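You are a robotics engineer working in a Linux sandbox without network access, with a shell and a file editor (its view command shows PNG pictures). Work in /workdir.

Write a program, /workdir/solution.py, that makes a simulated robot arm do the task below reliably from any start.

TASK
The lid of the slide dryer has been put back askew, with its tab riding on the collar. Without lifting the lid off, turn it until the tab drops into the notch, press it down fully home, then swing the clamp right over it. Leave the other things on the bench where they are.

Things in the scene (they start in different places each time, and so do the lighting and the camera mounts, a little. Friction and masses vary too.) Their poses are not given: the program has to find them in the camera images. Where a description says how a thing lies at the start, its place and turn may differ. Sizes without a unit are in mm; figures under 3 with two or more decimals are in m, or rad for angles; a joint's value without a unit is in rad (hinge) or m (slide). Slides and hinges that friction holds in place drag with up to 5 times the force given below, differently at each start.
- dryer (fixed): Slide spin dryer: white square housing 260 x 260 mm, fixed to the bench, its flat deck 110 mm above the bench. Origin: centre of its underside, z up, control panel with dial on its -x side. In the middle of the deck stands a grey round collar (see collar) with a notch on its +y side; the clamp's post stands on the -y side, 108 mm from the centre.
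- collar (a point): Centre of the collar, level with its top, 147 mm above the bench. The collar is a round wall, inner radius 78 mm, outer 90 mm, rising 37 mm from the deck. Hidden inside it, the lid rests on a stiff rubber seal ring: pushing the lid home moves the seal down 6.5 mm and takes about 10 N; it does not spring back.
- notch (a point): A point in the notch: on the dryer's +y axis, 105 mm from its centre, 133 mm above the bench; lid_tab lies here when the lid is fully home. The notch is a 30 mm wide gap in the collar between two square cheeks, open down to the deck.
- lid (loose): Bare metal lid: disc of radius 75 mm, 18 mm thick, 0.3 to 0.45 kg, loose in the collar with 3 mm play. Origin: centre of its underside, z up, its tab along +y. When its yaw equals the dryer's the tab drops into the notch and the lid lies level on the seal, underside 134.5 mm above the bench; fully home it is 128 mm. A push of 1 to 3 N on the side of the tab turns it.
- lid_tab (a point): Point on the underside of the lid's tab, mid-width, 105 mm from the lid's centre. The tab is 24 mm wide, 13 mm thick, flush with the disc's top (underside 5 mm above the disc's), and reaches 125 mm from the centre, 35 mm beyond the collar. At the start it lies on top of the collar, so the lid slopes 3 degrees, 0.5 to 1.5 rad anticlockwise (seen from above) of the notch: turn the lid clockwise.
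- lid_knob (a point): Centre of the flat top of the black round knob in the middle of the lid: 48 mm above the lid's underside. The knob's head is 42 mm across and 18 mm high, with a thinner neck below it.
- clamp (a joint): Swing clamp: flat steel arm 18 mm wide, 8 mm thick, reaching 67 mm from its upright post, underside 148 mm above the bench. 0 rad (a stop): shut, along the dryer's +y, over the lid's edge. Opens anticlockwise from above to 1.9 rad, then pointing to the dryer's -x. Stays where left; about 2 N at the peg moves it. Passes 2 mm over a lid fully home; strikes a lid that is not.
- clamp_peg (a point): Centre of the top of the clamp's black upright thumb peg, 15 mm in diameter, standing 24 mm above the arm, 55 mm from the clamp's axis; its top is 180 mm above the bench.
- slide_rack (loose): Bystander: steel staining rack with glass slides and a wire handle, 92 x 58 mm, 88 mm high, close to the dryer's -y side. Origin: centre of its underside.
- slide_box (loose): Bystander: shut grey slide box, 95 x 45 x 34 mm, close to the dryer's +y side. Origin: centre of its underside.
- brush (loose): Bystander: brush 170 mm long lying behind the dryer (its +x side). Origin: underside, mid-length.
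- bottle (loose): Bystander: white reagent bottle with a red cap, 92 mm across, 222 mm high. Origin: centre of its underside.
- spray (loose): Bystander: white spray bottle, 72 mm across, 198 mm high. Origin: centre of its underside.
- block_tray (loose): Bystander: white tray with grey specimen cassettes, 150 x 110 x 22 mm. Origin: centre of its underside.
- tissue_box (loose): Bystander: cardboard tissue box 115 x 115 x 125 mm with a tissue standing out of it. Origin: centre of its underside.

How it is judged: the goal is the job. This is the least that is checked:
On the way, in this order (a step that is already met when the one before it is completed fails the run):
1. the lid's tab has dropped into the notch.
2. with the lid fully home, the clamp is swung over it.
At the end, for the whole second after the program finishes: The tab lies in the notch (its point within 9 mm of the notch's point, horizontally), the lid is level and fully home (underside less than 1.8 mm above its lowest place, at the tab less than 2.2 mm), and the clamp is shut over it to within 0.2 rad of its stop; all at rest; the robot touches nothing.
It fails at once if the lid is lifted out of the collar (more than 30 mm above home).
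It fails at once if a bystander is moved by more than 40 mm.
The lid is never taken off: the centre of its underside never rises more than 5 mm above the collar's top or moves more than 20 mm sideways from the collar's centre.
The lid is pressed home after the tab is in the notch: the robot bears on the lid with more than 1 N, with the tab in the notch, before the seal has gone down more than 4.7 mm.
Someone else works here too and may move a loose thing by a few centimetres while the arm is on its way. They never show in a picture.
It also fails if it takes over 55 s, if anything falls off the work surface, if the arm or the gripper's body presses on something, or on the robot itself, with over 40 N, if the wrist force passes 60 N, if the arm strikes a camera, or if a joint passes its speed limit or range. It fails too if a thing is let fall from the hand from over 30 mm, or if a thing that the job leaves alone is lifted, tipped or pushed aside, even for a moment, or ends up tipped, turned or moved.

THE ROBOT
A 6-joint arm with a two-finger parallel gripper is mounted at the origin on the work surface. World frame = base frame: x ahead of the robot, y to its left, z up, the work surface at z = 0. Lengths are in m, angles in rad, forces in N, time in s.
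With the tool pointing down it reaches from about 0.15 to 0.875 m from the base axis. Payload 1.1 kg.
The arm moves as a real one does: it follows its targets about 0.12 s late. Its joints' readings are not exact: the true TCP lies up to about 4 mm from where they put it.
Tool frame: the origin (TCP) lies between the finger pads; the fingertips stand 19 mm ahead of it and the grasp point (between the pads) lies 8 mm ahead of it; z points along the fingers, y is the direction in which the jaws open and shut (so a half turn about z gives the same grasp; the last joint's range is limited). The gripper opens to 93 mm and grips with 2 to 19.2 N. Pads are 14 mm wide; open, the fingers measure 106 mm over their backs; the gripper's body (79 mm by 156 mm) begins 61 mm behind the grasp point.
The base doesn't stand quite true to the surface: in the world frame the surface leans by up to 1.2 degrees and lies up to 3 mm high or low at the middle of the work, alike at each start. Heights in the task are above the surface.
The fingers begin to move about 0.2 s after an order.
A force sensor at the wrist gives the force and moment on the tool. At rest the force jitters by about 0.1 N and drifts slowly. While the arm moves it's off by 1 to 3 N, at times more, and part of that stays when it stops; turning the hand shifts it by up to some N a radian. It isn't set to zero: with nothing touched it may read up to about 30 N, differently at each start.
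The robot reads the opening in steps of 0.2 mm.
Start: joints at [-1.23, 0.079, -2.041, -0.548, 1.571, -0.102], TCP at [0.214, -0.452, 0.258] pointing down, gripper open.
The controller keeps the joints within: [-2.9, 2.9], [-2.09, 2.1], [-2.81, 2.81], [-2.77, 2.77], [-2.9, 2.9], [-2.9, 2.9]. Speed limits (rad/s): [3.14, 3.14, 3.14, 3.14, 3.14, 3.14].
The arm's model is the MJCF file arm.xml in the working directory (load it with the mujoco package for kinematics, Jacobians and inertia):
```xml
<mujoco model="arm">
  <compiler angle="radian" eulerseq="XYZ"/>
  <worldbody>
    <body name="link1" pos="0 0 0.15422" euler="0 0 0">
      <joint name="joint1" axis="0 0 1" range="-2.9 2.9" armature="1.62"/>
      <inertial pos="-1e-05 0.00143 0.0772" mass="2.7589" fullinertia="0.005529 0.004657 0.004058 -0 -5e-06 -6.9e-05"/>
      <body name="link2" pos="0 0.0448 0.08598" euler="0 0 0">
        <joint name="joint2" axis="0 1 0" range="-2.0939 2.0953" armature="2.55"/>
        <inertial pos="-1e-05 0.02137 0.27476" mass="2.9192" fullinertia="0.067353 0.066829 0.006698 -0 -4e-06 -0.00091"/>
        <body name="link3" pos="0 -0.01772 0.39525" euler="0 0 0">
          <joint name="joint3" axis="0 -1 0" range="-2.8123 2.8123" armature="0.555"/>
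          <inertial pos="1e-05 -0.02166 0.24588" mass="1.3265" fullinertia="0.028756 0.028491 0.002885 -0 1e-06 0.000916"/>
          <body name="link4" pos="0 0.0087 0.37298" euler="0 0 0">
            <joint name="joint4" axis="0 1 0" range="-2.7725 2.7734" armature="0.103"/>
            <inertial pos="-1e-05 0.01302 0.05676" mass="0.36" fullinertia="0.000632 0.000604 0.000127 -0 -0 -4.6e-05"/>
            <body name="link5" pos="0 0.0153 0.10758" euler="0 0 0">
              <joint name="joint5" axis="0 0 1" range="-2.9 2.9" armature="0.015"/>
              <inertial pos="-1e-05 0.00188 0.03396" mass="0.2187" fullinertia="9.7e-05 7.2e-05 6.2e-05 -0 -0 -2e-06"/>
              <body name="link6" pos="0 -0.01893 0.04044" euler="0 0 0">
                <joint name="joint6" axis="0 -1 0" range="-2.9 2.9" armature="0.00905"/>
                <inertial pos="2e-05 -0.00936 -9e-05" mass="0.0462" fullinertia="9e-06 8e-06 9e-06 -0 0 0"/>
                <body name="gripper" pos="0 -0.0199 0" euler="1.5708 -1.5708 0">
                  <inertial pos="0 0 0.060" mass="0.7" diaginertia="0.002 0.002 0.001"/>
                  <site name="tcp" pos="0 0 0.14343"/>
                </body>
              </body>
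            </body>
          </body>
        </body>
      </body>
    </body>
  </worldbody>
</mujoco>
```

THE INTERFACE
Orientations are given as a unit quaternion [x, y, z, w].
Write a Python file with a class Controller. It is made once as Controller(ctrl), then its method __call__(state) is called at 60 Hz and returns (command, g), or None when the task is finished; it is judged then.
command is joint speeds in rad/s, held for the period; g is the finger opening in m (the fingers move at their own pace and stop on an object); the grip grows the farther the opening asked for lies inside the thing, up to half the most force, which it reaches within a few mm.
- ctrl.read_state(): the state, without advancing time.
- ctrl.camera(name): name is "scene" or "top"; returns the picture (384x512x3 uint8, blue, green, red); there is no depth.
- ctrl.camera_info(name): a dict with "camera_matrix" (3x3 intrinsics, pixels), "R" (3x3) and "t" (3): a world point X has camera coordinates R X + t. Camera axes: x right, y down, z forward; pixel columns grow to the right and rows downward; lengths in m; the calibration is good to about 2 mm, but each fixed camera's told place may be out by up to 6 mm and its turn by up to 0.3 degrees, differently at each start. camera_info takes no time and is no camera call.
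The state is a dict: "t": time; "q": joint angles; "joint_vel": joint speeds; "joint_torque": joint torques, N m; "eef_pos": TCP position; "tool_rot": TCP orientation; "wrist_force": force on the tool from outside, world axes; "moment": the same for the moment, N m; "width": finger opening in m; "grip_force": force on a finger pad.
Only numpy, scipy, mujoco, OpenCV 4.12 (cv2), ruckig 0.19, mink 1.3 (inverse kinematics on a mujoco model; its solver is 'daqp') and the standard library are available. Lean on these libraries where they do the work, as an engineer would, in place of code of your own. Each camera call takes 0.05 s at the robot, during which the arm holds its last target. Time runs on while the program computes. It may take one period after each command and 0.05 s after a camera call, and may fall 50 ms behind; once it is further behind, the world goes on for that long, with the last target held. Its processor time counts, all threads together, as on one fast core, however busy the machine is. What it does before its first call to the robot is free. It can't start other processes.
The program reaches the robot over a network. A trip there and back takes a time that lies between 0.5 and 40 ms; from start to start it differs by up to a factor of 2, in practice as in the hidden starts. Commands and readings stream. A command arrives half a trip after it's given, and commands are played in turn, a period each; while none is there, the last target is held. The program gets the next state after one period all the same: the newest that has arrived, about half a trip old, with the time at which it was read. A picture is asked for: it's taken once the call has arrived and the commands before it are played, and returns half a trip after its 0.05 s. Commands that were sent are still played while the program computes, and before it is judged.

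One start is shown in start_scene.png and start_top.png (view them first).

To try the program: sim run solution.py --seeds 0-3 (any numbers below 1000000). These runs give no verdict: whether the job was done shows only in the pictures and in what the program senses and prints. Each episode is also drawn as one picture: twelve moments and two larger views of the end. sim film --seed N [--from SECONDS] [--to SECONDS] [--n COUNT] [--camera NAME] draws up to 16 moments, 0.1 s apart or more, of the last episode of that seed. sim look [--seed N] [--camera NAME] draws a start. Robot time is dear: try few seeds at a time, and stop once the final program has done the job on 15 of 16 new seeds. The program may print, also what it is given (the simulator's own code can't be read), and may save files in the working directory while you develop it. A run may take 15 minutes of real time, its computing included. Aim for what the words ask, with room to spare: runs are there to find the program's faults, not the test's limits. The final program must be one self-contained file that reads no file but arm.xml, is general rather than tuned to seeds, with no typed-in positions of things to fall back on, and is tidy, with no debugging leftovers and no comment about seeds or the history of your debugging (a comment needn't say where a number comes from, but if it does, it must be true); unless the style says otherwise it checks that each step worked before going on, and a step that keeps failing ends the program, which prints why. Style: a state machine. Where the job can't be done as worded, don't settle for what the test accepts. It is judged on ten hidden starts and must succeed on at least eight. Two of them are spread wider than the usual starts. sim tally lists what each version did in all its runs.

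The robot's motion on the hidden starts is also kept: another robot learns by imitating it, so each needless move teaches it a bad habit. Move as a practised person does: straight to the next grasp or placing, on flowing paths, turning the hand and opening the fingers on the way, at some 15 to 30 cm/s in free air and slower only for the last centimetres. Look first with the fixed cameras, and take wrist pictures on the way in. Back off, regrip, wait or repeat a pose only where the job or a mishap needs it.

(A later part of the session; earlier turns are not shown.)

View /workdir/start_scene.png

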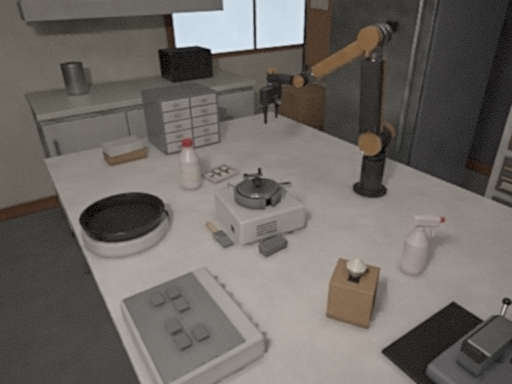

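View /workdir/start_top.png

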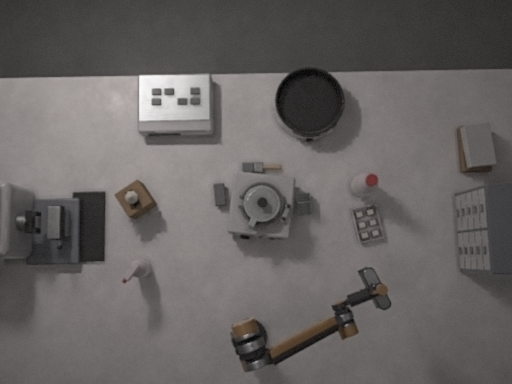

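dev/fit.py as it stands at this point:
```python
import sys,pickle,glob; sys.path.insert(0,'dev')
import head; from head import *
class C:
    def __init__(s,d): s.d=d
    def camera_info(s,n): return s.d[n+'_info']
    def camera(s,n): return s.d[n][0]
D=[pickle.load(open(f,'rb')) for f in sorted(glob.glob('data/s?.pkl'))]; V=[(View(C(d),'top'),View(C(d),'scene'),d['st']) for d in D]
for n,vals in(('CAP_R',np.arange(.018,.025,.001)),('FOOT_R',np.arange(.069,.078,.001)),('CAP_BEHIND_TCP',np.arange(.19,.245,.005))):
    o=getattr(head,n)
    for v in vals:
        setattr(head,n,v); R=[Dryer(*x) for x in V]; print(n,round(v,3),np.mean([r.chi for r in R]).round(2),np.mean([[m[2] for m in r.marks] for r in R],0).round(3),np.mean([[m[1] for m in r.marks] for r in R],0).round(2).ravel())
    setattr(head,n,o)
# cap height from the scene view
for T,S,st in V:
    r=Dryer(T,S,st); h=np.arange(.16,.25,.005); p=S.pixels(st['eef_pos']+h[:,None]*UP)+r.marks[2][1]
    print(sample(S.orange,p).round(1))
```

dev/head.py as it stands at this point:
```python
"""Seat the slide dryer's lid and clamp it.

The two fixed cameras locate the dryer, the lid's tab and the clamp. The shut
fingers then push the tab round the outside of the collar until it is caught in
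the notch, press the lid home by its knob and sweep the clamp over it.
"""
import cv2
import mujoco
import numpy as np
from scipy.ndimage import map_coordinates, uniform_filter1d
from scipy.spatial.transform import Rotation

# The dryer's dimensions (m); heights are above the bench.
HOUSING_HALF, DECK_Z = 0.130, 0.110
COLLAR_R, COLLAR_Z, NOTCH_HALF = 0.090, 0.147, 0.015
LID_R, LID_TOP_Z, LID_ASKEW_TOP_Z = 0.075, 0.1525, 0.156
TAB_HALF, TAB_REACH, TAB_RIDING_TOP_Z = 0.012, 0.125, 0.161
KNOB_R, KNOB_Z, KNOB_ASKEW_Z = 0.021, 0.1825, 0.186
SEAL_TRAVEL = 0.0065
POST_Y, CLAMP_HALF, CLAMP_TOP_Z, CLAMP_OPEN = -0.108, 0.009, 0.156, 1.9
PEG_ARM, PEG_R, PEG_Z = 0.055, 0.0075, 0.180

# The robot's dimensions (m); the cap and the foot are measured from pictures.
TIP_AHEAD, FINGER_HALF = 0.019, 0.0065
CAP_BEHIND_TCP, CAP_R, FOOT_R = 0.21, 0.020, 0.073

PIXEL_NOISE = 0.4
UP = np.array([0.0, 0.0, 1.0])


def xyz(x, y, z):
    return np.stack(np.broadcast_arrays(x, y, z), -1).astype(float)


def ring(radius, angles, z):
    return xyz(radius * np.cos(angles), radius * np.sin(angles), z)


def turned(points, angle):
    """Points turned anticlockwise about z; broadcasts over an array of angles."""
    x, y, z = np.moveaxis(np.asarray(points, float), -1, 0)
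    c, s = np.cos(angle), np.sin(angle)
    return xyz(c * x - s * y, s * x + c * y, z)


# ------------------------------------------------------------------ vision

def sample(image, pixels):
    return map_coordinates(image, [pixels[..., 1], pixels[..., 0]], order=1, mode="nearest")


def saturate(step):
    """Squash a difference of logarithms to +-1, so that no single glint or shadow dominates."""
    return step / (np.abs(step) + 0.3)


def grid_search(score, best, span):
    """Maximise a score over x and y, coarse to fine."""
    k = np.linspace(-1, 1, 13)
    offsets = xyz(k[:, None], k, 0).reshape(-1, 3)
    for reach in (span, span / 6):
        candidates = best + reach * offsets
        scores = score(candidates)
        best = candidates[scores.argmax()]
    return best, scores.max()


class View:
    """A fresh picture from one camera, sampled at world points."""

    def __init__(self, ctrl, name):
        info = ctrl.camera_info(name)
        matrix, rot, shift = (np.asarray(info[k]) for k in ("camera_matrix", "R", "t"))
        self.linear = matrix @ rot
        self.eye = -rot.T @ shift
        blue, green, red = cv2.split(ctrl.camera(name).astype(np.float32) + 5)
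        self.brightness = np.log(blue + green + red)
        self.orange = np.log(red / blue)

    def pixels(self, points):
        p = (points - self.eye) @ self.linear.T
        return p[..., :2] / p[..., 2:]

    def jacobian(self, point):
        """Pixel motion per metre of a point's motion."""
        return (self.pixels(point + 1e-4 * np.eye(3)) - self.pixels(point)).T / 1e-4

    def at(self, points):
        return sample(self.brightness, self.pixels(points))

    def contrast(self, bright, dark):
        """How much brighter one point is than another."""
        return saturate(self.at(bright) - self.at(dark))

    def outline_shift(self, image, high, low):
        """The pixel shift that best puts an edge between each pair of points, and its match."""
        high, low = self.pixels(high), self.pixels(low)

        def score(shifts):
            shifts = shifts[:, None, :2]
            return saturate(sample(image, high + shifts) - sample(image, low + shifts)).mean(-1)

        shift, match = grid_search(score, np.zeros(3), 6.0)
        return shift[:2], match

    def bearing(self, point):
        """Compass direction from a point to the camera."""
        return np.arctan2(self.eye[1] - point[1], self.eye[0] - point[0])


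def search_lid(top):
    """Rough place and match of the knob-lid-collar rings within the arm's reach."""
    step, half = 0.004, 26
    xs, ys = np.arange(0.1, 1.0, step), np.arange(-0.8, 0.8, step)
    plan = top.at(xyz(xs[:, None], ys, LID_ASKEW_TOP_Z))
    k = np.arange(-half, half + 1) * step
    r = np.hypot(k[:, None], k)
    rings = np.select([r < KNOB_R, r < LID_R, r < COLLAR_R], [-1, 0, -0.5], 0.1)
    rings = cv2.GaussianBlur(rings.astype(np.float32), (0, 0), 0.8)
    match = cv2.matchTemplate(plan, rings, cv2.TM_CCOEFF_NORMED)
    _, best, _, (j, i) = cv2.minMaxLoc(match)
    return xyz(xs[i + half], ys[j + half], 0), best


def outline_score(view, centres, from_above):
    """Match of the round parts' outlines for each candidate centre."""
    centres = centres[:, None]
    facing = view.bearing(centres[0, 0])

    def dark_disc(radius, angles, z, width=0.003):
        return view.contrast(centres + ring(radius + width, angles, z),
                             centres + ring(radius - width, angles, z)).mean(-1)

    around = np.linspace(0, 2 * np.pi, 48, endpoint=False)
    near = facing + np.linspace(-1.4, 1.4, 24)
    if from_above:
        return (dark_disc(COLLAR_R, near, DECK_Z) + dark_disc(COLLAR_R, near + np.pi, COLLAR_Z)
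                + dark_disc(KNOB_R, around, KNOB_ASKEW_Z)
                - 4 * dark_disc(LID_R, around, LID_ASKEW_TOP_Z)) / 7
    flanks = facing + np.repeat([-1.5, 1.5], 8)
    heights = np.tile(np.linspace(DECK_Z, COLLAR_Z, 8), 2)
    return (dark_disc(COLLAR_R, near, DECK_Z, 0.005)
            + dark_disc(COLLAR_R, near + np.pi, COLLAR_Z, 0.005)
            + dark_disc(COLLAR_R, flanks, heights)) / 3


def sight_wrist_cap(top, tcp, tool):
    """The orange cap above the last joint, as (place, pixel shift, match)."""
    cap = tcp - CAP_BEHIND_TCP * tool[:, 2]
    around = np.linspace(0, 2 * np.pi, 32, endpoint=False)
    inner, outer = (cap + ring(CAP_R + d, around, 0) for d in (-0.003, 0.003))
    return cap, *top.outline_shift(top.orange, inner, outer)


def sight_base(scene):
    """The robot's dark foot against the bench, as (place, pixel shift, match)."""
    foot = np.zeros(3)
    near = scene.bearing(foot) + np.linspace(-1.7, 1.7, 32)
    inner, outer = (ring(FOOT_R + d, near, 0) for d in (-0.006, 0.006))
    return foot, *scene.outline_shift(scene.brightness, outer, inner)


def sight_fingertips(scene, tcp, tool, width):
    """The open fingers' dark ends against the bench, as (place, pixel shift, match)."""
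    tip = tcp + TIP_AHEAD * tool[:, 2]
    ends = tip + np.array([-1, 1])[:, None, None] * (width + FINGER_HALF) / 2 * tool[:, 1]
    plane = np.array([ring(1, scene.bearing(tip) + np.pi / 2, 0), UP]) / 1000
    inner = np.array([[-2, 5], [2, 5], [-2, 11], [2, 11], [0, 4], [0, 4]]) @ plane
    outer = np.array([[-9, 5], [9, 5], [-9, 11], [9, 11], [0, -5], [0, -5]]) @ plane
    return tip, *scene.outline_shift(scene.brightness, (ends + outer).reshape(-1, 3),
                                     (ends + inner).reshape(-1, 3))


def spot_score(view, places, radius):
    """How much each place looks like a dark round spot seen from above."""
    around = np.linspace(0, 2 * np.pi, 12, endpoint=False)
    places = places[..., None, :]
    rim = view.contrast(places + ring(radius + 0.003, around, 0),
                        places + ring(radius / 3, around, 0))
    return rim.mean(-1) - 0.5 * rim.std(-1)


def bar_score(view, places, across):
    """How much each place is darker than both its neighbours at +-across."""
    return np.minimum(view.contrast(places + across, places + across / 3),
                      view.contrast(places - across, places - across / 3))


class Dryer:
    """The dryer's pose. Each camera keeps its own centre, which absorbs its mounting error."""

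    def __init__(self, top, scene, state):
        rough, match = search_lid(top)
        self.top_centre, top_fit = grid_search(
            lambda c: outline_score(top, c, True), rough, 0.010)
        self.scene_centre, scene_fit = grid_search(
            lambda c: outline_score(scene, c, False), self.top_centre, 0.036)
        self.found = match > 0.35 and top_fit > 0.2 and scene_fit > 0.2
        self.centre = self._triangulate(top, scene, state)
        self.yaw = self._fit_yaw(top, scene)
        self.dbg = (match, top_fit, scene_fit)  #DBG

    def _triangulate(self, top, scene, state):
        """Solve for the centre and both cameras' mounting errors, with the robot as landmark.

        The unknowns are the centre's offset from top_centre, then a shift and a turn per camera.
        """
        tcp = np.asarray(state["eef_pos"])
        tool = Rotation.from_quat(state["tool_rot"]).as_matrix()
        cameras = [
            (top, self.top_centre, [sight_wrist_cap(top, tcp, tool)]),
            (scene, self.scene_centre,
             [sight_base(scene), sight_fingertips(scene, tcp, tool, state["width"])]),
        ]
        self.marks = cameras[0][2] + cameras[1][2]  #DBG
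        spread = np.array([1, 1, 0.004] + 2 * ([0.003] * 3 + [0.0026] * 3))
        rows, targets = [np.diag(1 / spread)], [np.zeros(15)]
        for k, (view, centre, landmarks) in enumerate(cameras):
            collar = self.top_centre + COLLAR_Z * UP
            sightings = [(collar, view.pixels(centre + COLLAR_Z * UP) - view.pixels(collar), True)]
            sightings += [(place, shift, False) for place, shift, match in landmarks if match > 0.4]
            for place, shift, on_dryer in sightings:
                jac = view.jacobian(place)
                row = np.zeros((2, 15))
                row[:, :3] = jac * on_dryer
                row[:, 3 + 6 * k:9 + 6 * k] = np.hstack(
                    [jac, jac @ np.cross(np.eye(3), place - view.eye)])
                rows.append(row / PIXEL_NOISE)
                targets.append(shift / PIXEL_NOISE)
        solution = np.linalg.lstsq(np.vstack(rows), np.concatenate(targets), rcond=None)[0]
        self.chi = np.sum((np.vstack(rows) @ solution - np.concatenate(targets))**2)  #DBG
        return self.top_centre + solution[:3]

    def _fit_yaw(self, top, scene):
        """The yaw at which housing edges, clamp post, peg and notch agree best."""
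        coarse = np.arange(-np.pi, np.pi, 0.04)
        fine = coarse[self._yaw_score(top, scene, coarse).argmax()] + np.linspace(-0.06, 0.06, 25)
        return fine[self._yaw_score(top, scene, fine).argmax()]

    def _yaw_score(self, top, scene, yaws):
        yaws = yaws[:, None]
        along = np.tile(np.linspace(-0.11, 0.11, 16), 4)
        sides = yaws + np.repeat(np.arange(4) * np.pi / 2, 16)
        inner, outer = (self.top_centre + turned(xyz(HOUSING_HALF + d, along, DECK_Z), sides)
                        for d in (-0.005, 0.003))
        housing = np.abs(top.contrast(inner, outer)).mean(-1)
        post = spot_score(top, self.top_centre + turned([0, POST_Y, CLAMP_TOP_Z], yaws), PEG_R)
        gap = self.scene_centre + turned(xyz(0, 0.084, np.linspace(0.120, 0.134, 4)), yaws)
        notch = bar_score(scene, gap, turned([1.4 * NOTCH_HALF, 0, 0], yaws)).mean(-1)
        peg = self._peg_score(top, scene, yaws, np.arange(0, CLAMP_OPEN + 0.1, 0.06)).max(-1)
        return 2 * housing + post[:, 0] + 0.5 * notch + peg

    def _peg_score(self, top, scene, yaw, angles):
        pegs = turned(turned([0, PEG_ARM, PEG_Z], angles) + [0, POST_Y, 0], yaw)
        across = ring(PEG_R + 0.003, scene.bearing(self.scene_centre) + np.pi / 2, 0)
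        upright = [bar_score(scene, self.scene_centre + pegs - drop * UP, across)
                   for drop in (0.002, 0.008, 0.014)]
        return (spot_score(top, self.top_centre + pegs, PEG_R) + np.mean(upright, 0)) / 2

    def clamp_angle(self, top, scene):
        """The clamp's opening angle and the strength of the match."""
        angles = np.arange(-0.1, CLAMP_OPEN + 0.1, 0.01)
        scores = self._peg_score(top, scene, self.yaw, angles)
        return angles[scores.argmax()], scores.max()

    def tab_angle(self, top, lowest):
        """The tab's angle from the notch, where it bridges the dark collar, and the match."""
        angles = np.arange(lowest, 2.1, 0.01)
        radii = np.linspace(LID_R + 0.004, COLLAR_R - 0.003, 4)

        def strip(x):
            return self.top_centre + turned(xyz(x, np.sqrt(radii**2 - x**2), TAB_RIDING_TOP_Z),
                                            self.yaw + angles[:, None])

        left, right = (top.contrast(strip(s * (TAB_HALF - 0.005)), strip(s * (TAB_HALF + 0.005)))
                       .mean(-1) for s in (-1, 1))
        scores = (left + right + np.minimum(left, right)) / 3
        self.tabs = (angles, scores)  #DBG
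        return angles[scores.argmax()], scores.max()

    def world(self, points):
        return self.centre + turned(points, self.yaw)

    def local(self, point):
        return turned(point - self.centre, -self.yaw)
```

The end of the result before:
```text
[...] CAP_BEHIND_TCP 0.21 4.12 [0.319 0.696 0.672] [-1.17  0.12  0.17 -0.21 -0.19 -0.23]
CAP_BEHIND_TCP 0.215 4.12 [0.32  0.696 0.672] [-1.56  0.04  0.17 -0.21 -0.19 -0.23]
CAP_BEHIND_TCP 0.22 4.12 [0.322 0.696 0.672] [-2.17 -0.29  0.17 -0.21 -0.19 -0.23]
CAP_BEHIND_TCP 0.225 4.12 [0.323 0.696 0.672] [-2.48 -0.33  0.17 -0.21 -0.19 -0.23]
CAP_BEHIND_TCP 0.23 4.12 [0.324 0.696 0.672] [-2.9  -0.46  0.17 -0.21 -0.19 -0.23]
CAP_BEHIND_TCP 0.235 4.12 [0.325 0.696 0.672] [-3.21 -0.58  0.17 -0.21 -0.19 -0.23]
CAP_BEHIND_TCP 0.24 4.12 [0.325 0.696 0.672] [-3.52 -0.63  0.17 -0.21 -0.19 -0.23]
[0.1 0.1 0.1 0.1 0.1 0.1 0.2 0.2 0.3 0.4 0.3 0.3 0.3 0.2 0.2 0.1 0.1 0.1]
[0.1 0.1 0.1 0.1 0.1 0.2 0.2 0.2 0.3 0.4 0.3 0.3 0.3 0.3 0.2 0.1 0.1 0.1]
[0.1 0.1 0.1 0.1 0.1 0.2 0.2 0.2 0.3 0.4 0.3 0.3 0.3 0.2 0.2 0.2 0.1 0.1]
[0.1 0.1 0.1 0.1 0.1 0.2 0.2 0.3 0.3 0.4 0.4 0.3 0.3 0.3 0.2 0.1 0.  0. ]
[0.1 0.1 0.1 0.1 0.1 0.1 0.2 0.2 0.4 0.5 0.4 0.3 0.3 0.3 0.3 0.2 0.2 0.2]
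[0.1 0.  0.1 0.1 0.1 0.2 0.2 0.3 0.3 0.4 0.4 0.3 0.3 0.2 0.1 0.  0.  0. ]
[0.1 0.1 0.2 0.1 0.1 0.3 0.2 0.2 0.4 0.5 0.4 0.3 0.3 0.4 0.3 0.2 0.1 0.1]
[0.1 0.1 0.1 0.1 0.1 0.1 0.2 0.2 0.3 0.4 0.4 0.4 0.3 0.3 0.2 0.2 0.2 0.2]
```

```bash
cd /workdir; sed -i 's/if match > 0.4\]/if match > 0.2]/; s/= 0.21, 0.020, 0.073/= 0.208, 0.022, 0.072/' dev/head.py; python dev/fit.py | grep -E 'BEHIND|FOOT' ; python dev/pt.py data/s?.pkl
```

```text
FOOT_R 0.069 7.38 [0.339 0.683 0.672] [-0.96 -0.02  0.1   0.33 -0.19 -0.23]
FOOT_R 0.07 7.16 [0.339 0.689 0.672] [-0.96 -0.02  0.1   0.21 -0.19 -0.23]
FOOT_R 0.071 7.04 [0.339 0.693 0.672] [-0.96 -0.02  0.12  0.04 -0.19 -0.23]
FOOT_R 0.072 6.9 [0.339 0.695 0.672] [-0.96 -0.02  0.12 -0.1  -0.19 -0.23]
FOOT_R 0.073 6.96 [0.339 0.696 0.672] [-0.96 -0.02  0.17 -0.21 -0.19 -0.23]
FOOT_R 0.074 7.12 [0.339 0.695 0.672] [-0.96 -0.02  0.19 -0.38 -0.19 -0.23]
FOOT_R 0.075 7.31 [0.339 0.691 0.672] [-0.96 -0.02  0.17 -0.5  -0.19 -0.23]
FOOT_R 0.076 7.71 [0.339 0.685 0.672] [-0.96 -0.02  0.21 -0.65 -0.19 -0.23]
FOOT_R 0.077 8.31 [0.339 0.676 0.672] [-0.96 -0.02  0.25 -0.81 -0.19 -0.23]
CAP_BEHIND_TCP 0.19 5.23 [0.337 0.695 0.672] [ 0.33  0.31  0.12 -0.1  -0.19 -0.23]
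CAP_BEHIND_TCP 0.195 5.6 [0.337 0.695 0.672] [-0.04  0.25  0.12 -0.1  -0.19 -0.23]
CAP_BEHIND_TCP 0.2 5.85 [0.338 0.695 0.672] [-0.35  0.12  0.12 -0.1  -0.19 -0.23]
CAP_BEHIND_TCP 0.205 6.46 [0.339 0.695 0.672] [-0.75  0.06  0.12 -0.1  -0.19 -0.23]
CAP_BEHIND_TCP 0.21 7.3 [0.34  0.695 0.672] [-1.13 -0.02  0.12 -0.1  -0.19 -0.23]
CAP_BEHIND_TCP 0.215 8.1 [0.34  0.695 0.672] [-1.46 -0.15  0.12 -0.1  -0.19 -0.23]
CAP_BEHIND_TCP 0.22 9.13 [0.341 0.695 0.672] [-1.81 -0.23  0.12 -0.1  -0.19 -0.23]
CAP_BEHIND_TCP 0.225 10.39 [0.342 0.695 0.672] [-2.21 -0.31  0.12 -0.1  -0.19 -0.23]
CAP_BEHIND_TCP 0.23 11.91 [0.342 0.695 0.672] [-2.58 -0.38  0.12 -0.1  -0.19 -0.23]
CAP_BEHIND_TCP 0.235 13.23 [0.343 0.695 0.672] [-2.94 -0.5   0.12 -0.1  -0.19 -0.23]
CAP_BEHIND_TCP 0.24 14.97 [0.343 0.695 0.672] [-3.29 -0.56  0.12 -0.1  -0.19 -0.23]
s0.pkl 0.09s [0.609 0.482 0.443] [ 0.552 -0.036 -0.003] d [-12.  -2.] yaw -0.482 (2.63/1.23) clamp 1.54 (0.66) tab 1.22 (0.64/0.17)
     chi 7.0 [(array([-1.8, -1.2]), 0.34), (array([ 1.7, -1.5]), 0.68), (array([ 1.2, -1. ]), 0.7)]
s1.pkl 0.08s [0.667 0.456 0.432] [ 0.646  0.02  -0.004] d [17. -1.] yaw 0.443 (1.69/1.16) clamp 1.49 (0.66) tab 0.91 (0.64/0.13)
     chi 10.9 [(array([-4.7,  1.2]), 0.35), (array([-0.3,  1.3]), 0.76), (array([-0.7,  1.5]), 0.72)]
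s2.pkl 0.08s [0.641 0.403 0.445] [ 0.594  0.029 -0.004] d [ 1. 18.] yaw -0.407 (2.43/1.19) clamp 1.38 (0.62) tab 0.55 (0.55/0.19)
     chi 7.4 [(array([-1.2, -2.3]), 0.33), (array([0.8, 1.7]), 0.73), (array([0.8, 2.2]), 0.68)]
s3.pkl 0.08s [0.644 0.438 0.42 ] [ 0.587 -0.02  -0.004] d [ 4. 14.] yaw 0.093 (2.29/1.15) clamp 1.67 (0.61) tab 0.65 (0.67/0.24)
     chi 5.1 [(array([1.3, 0. ]), 0.35), (array([-0.8,  0.2]), 0.72), (array([-0.8, -0.2]), 0.65)]
s4.pkl 0.09s [0.573 0.514 0.43 ] [ 0.586 -0.08  -0.005] d [6. 1.] yaw -0.407 (2.31/0.89) clamp 1.69 (0.63) tab 0.66 (0.75/0.14)
     chi 7.1 [(array([-1.3,  1.8]), 0.38), (array([ 0.2, -1. ]), 0.66), (array([-0.3, -1.3]), 0.63)]
s5.pkl 0.09s [0.679 0.443 0.462] [ 0.681  0.006 -0.006] d [ 5. -1.] yaw -0.212 (2.47/1.01) clamp 1.21 (0.65) tab 0.53 (0.59/0.16)
     chi 10.9 [(array([-1.8,  0.8]), 0.33), (array([-1.2, -1.5]), 0.74), (array([-1.5, -1.7]), 0.71)]
s6.pkl 0.09s [0.757 0.425 0.458] [ 0.653 -0.053 -0.003] d [9. 8.] yaw -0.117 (2.02/0.76) clamp 1.62 (0.62) tab 0.82 (0.61/0.27)
     chi 4.9 [(array([1.5, 0.2]), 0.31), (array([-1.7,  0.3]), 0.66), (array([-1.8, -0.3]), 0.67)]
s7.pkl 0.08s [0.592 0.548 0.431] [ 0.597  0.177 -0.002] d [-5.  6.] yaw -0.282 (2.39/0.99) clamp 1.73 (0.61) tab 1.32 (0.75/0.32)
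     chi 2.7 [(array([ 0.5, -0.5]), 0.34), (array([ 1.8, -0.3]), 0.62), (array([ 1.2, -0.5]), 0.57)]
```

```bash
cd /workdir; sed -i 's/^import mujoco$/import mink\nimport mujoco/; s/^from scipy.ndimage import .*/from ruckig import InputParameter, OutputParameter, Result, Ruckig\nfrom scipy.interpolate import BPoly\nfrom scipy.ndimage import map_coordinates/' dev/head.py
cat > dev/motion.py <<'E'


# ------------------------------------------------------------------ motion

def curve(*control_points):
    """Points along a Bezier curve."""
    return BPoly(np.array(control_points)[:, None], [0, 1])(np.linspace(0, 1, 60))


def glide(legs):
    """Yield (point, share done) each period along joined legs of (points, top speed)."""
    points = np.vstack([p for p, _ in legs])
    limits = np.concatenate([np.full(len(p), speed) for p, speed in legs])
    along = np.r_[0, np.cumsum(np.linalg.norm(np.diff(points, axis=0), axis=1))]
    timer, now, then = Ruckig(1, PERIOD), InputParameter(1), OutputParameter(1)
    now.target_position = [along[-1]]
    now.max_acceleration, now.max_jerk = [ACCELERATION], [JERK]
    result = Result.Working
    while result == Result.Working:
        distance = np.abs(along - now.current_position[0])
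        now.max_velocity = [np.sqrt(limits**2 + ACCELERATION * distance).min()]
        result = timer.update(now, then)
        then.pass_to_input(now)
        done = then.new_position[0]
        yield np.array([np.interp(done, along, axis) for axis in points.T]), done / along[-1]


class Arm:
    """Turns fingertip targets, hand pointing down, into joint speeds, and keeps the readings."""

    def __init__(self):
        self.model = mink.Configuration(mujoco.MjModel.from_xml_path("arm.xml"))
        self.task = mink.FrameTask("tcp", "site", position_cost=1.0, orientation_cost=0.3)
        speeds = {f"joint{i}": JOINT_SPEED for i in range(1, 7)}
        self.limits = [mink.ConfigurationLimit(self.model.model, min_distance_from_limits=0.05),
                       mink.VelocityLimit(self.model.model, speeds)]
        self.forces = deque(maxlen=3)
        self.state = self.tip = self.target = self.heading = None

    def read(self, state):
        tool = Rotation.from_quat(state["tool_rot"]).as_matrix()
        self.tip = state["eef_pos"] + TIP_AHEAD * tool[:, 2]
        self.forces.append(state["wrist_force"])
        if self.state is None:
            self.model.update(np.array(state["q"]))
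            self.target, self.heading = self.tip, np.arctan2(tool[1, 0], tool[0, 0])
        self.state = state

    @property
    def force(self):
        return np.mean(self.forces, axis=0)

    def drive(self, target):
        """Joint speeds that take the commanded fingertip to the target in one period."""
        self.target = target
        turn = mink.SO3.from_rpy_radians(np.pi, 0.0, self.heading)
        self.task.set_target(mink.SE3.from_rotation_and_translation(turn, target + TIP_AHEAD * UP))
        speeds = mink.solve_ik(self.model, [self.task], PERIOD, "daqp", 1e-6, limits=self.limits)
        self.model.integrate_inplace(speeds, PERIOD)
        return speeds
E
sed -i 's/^import cv2$/from collections import deque\n\nimport cv2/; s/^PIXEL_NOISE = 0.4/PERIOD = 1 \/ 60\nACCELERATION, JERK, JOINT_SPEED = 0.9, 12.0, 2.0\nPIXEL_NOISE = 0.4/' dev/head.py
cat > dev/probe_tail.py <<'E'
import pickle
class Controller:
    def __init__(s,c): s.c=c; s.arm=Arm(); s.g=s.run(); s.log=[]
    def __call__(s,st):
        s.arm.read(st); v=next(s.g,None); s.log.append(np.r_[st['t'],s.arm.target,s.arm.tip,st['wrist_force']])
        if v is None: np.save('/workdir/data/probe_%d.npy'%(s.D.centre[0]*1000),s.log); return None
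        return v,0.0
    def go(s,legs,h=None,d=None):
        a=s.arm; h0=a.heading; f0=a.force
        for p,u in glide(legs):
            if h is not None: a.heading=h0+(h-h0)*u
            if d is not None and -(a.force-f0)@d>3: s.hit=a.tip.copy(); return
            yield a.drive(p)
        s.hit=a.tip*np.nan
        for _ in range(8): yield a.drive(a.target)
    def run(s):
        np.set_printoptions(precision=1,suppress=True)
        a=s.arm; T,S=View(s.c,'top'),View(s.c,'scene'); D=s.D=Dryer(T,S,a.state); print('est',D.centre*1e3,D.yaw)
        yield from s.go([(curve(a.target,D.world([-.1,-.05,.23])),.35)],D.yaw)
        H=[]
        for ang in (np.pi/2,0-.0,-np.pi/2):
            n=turned([0,1,0],ang); off=np.array([.021,0,0]) if ang==0 else 0
            p=D.world(n*.113+off+UP*.135)
            yield from s.go([(curve(a.target,a.target*[1,1,0]+UP*.23,p*[1,1,0]+UP*.23,p+UP*.03,p),.25)])
            d=-turned(n,D.yaw); yield from s.go([(curve(p,p+d*.03),.015)],d=d); H.append(D.local(s.hit)*1e3); print(H[-1])
            yield from s.go([(curve(a.target,p),.1)])
        yield from s.go([(curve(p,p-UP*.04),.02)],d=-UP); print('deck',s.hit*1e3,'err x',(H[0][0]+H[2][0])/2,'half',(H[2][0]-H[0][0])/2,'y',H[1][1])
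        yield from s.go([(curve(a.target,p),.1)])
E
cat dev/head.py dev/motion.py dev/probe_tail.py > dev/probe.py; sim run dev/probe.py --seeds 1-2
```

```text
seed 1: ran (13.51 s)
  peaks (forces smoothed over 0.04 s; joint_speed as a share of its limit): {'wrist_N': 21.68, 'joint_speed': 0.25}
  printed:
    est [646.4  19.9  -4.8] 0.44340734641021007
    [-95.5  -0.5 135.8]
    [ 21.7 104.2 135.9]
    [ 97.6  -0.3 136.2]
    deck [749.5  68.4 112.1] err x 1.068302578400207 half 96.5318546575059 y 104.16293161175551
seed 2: ran (13.73 s)
  peaks (forces smoothed over 0.04 s; joint_speed as a share of its limit): {'wrist_N': 21.96, 'joint_speed': 0.28}
  printed:
    est [594.   28.5  -4. ] -0.4065926535897907
    [-99.3   0.4 135.7]
    [ 21.6 101.6 136. ]
    [ 94.    0.2 136.1]
    deck [698.7 -16.3 111.2] err x -2.6258631963677246 half 96.67519802996787 y 101.60984677836875
seed 1 drawn, picture: /workdir/pics/film_10_1.png
seed 2 drawn, picture: /workdir/pics/film_10_2.png
2 run
```

```bash
cd /workdir; sim run dev/probe.py --seeds 5-7 | grep -v drawn; python -c "
import numpy as np
np.set_printoptions(precision=2,suppress=True,linewidth=150)
L=np.load('data/probe_646.npy'); L[:,1:7]*=1e3; L[:,7:]-=L[0,7:]
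print(L[:260:8]); print(L[-55:-15])"
```

View /workdir/pics/film_10_1.png

```text
seed 5: ran (13.6 s)
  peaks (forces smoothed over 0.04 s; joint_speed as a share of its limit): {'wrist_N': 23.69, 'joint_speed': 0.26}
  printed:
    est [680.9   6.8  -5.6] -0.2115926535897905
    [-98.    0.1 135.8]
    [ 21.5 104.  135.5]
    [ 95.2  -0.  136.2]
    deck [792.2 -17.  111.9] err x -1.4179114512913742 half 96.60036360621243 y 104.0195544605683
seed 6: ran (13.67 s)
  peaks (forces smoothed over 0.04 s; joint_speed as a share of its limit): {'wrist_N': 22.19, 'joint_speed': 0.24}
  printed:
    est [653.2 -53.7  -3.3] -0.11659265358979042
    [-96.6  -0.3 135.8]
    [ 21.5 101.2 134.9]
    [ 96.8  -0.  136.2]
    deck [766.4 -67.  111.4] err x 0.08577471732311892 half 96.68802271474031 y 101.21160231367716
seed 7: ran (14.05 s)
  peaks (forces smoothed over 0.04 s; joint_speed as a share of its limit): {'wrist_N': 18.52, 'joint_speed': 0.3}
  printed:
    est [595.8 176.1  -2.2] -0.27159265358979057
    [-97.    0.5 135.8]
    [ 21.5 102.7 136. ]
    [ 96.2   0.3 136.2]
    deck [705.5 145.9 112.3] err x -0.3826907805656319 half 96.5944615280105 y 102.65731539368497
3 run
[[   0.    214.05 -451.16  237.57  214.04 -451.17  237.57    0.      0.      0.  ]
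 [   0.26  218.11 -446.88  237.43  214.18 -451.55  237.87   -0.12    0.16    0.02]
 [   0.39  232.9  -431.29  236.93  217.7  -447.77  237.51   -0.87   -0.46    0.5 ]
 [   0.53  258.69 -404.12  236.05  231.75 -433.17  237.33   -0.52    0.91    0.55]
 [   0.66  290.82 -370.26  234.96  256.56 -407.42  236.74    0.19   -0.02   -0.77]
 [   0.79  323.2  -336.15  233.86  288.12 -374.45  235.95    0.05    0.44   -0.04]
 [   0.93  355.59 -302.01  232.76  320.56 -340.35  235.01   -0.65    0.61   -1.12]
 [   1.06  387.92 -267.95  231.66  352.87 -306.02  234.48   -0.84   -0.11    1.18]
 [   1.19  420.24 -233.88  230.56  384.55 -271.32  233.1    -0.14    0.78   -0.75]
 [   1.32  452.57 -199.82  229.46  416.79 -237.32  232.11    0.92    1.21    0.62]
 [   1.46  484.96 -165.69  228.36  449.07 -203.26  231.07    1.14    2.56   -1.06]
 [   1.59  517.25 -131.66  227.26  481.64 -169.3   230.27   -0.6     3.06   -0.98]
 [   1.73  547.32  -99.97  226.24  513.87 -135.25  229.23   -0.69    1.27   -0.11]
 [   1.86  567.55  -78.67  225.55  543.78 -103.38  228.04    0.47    2.68    2.62]
 [   1.99  576.76  -68.96  225.24  564.86  -80.51  226.89    0.45    2.39   -0.04]
 [   2.12  577.52  -68.15  225.21  575.37  -69.76  226.33    0.41    2.54    0.09]
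 [   2.26  577.48  -68.1   225.46  577.5   -68.44  226.38    0.5     1.97    0.05]
 [   2.39  571.61  -61.09  226.12  577.63  -68.41  226.52    0.32    1.74   -0.02]
 [   2.52  558.03  -44.9   212.78  573.    -62.43  226.07    0.48    1.8     1.  ]
 [   2.66  548.17  -33.14  183.46  561.2   -47.31  215.38    0.4     1.85    1.85]
 [   2.79  544.74  -29.05  152.32  551.16  -34.77  189.99   -0.13    2.22    1.48]
 [   2.92  544.33  -28.57  133.86  546.43  -29.61  158.87   -0.37    1.84   -0.02]
 [   3.06  544.33  -28.56  130.21  544.93  -28.66  137.89    0.08    1.38   -0.87]
 [   3.19  544.33  -28.56  130.21  545.19  -28.69  132.28    0.51    1.68   -0.41]
 [   3.33  545.95  -27.8   130.21  545.65  -28.76  132.42    0.28    1.84    0.29]
 [   3.46  547.98  -26.83  130.21  546.05  -28.01  131.31    0.1     1.6     0.37]
 [   3.59  550.01  -25.87  130.21  548.3   -27.01  131.13    0.48    2.05   -0.5 ]
 [   3.73  552.14  -24.85  130.21  550.51  -26.03  131.1     0.52    2.06   -0.49]
 [   3.86  554.25  -23.85  130.21  552.71  -25.03  131.1     0.1     1.99   -0.23]
 [   3.99  556.48  -22.79  130.21  554.84  -24.03  131.11   -0.25    1.77   -0.01]
 [   4.12  558.55  -21.81  130.21  557.03  -23.01  131.13    0.14    1.6    -0.24]
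 [   4.26  560.57  -20.85  130.21  559.15  -22.    131.12    0.25    1.36   -0.01]
 [   4.39  561.78  -20.28  130.21  560.4   -21.46  131.01  -13.12    0.65   10.23]]
[[ 11.29 748.48  68.4  114.99 749.32  68.4  119.62   0.4    1.58   0.07]
 [ 11.31 748.48  68.4  114.59 749.31  68.41 119.23   0.21   1.99   0.14]
 [ 11.32 748.48  68.4  114.19 749.31  68.41 118.84   0.43   2.06   0.1 ]
 [ 11.34 748.48  68.4  113.8  749.3   68.41 118.45   0.27   2.22   0.15]
 [ 11.36 748.48  68.4  113.39 749.3   68.41 118.05   0.68   1.94   0.15]
 [ 11.38 748.48  68.4  113.01 749.29  68.41 117.66   0.86   1.98   0.31]
 [ 11.39 748.48  68.4  112.66 749.29  68.41 117.26   0.79   1.71  -0.09]
 [ 11.41 748.48  68.4  112.3  749.28  68.41 116.86   0.61   1.8   -0.3 ]
 [ 11.43 748.48  68.4  111.93 749.27  68.41 116.46   0.56   1.73  -0.2 ]
 [ 11.44 748.48  68.4  111.53 749.27  68.41 116.05   0.29   1.21  -0.08]
 [ 11.46 748.48  68.4  111.11 749.26  68.41 115.65   0.46   1.65   0.21]
 [ 11.47 748.48  68.4  110.68 749.25  68.41 115.25   0.58   1.38  -0.14]
 [ 11.49 748.48  68.4  110.31 749.24  68.41 114.85   0.54   1.54  -0.12]
 [ 11.51 748.48  68.4  109.98 749.24  68.41 114.46   0.67   1.41  -0.18]
 [ 11.53 748.48  68.4  109.64 749.23  68.41 114.07   0.46   1.44  -0.15]
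 [ 11.54 748.48  68.4  109.25 749.23  68.41 113.68  -0.01   1.68   0.19]
 [ 11.56 748.48  68.4  108.84 749.24  68.41 113.29   0.31   1.74   0.12]
 [ 11.57 748.48  68.4  108.44 749.24  68.41 112.9    0.38   1.71  -0.05]
 [ 11.59 748.48  68.4  108.02 749.23  68.41 112.52   0.01   1.78   0.05]
 [ 11.61 748.48  68.4  107.63 749.24  68.41 112.14  -0.6    1.77   1.02]
 [ 11.62 748.48  68.4  107.25 749.37  68.42 112.15  -3.7    1.31   3.71]
 [ 11.64 748.48  68.4  107.26 749.51  68.42 112.07  -6.57   1.34  11.09]
 [ 11.66 748.48  68.4  107.33 749.67  68.43 112.15  -1.28   1.26   3.71]
 [ 11.68 748.48  68.4  107.5  749.72  68.43 112.11  -6.93   1.21   8.64]
 [ 11.69 748.48  68.4  107.85 749.89  68.44 112.08  -5.92   1.36   8.91]
 [ 11.71 748.48  68.4  108.41 749.96  68.44 112.11  -7.28   0.97   7.39]
 [ 11.72 748.48  68.4  109.22 750.01  68.44 112.06  -9.92   1.02  13.14]
 [ 11.74 748.48  68.4  110.28 750.05  68.45 112.06  -8.89   1.03  11.39]
 [ 11.76 748.48  68.4  111.58 750.05  68.45 112.09  -8.98   1.08   9.55]
 [ 11.78 748.48  68.4  113.05 750.06  68.45 112.07  -9.7    1.17  11.8 ]
 [ 11.79 748.48  68.4  114.64 750.05  68.45 112.07  -9.31   0.97  10.73]
 [ 11.81 748.48  68.4  116.29 750.05  68.45 112.08  -9.42   1.03  10.21]
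 [ 11.82 748.48  68.4  117.97 750.04  68.45 112.08  -8.5    0.94  10.68]
 [ 11.84 748.48  68.4  119.64 750.    68.44 112.12  -4.15   0.88   7.09]
 [ 11.86 748.48  68.4  121.32 749.91  68.44 112.17   0.39   1.45   2.95]
 [ 11.88 748.48  68.4  122.96 749.69  68.44 112.2    1.25   1.62   1.06]
 [ 11.89 748.48  68.4  124.54 749.28  68.44 112.22   1.     2.12   0.5 ]
 [ 11.91 748.48  68.4  126.   748.75  68.43 112.31   0.13   2.02  -0.12]
 [ 11.93 748.48  68.4  127.27 748.23  68.41 112.6    0.52   1.62  -0.4 ]
 [ 11.94 748.48  68.4  128.32 747.83  68.4  113.2    0.37   1.35  -0.66]]
```

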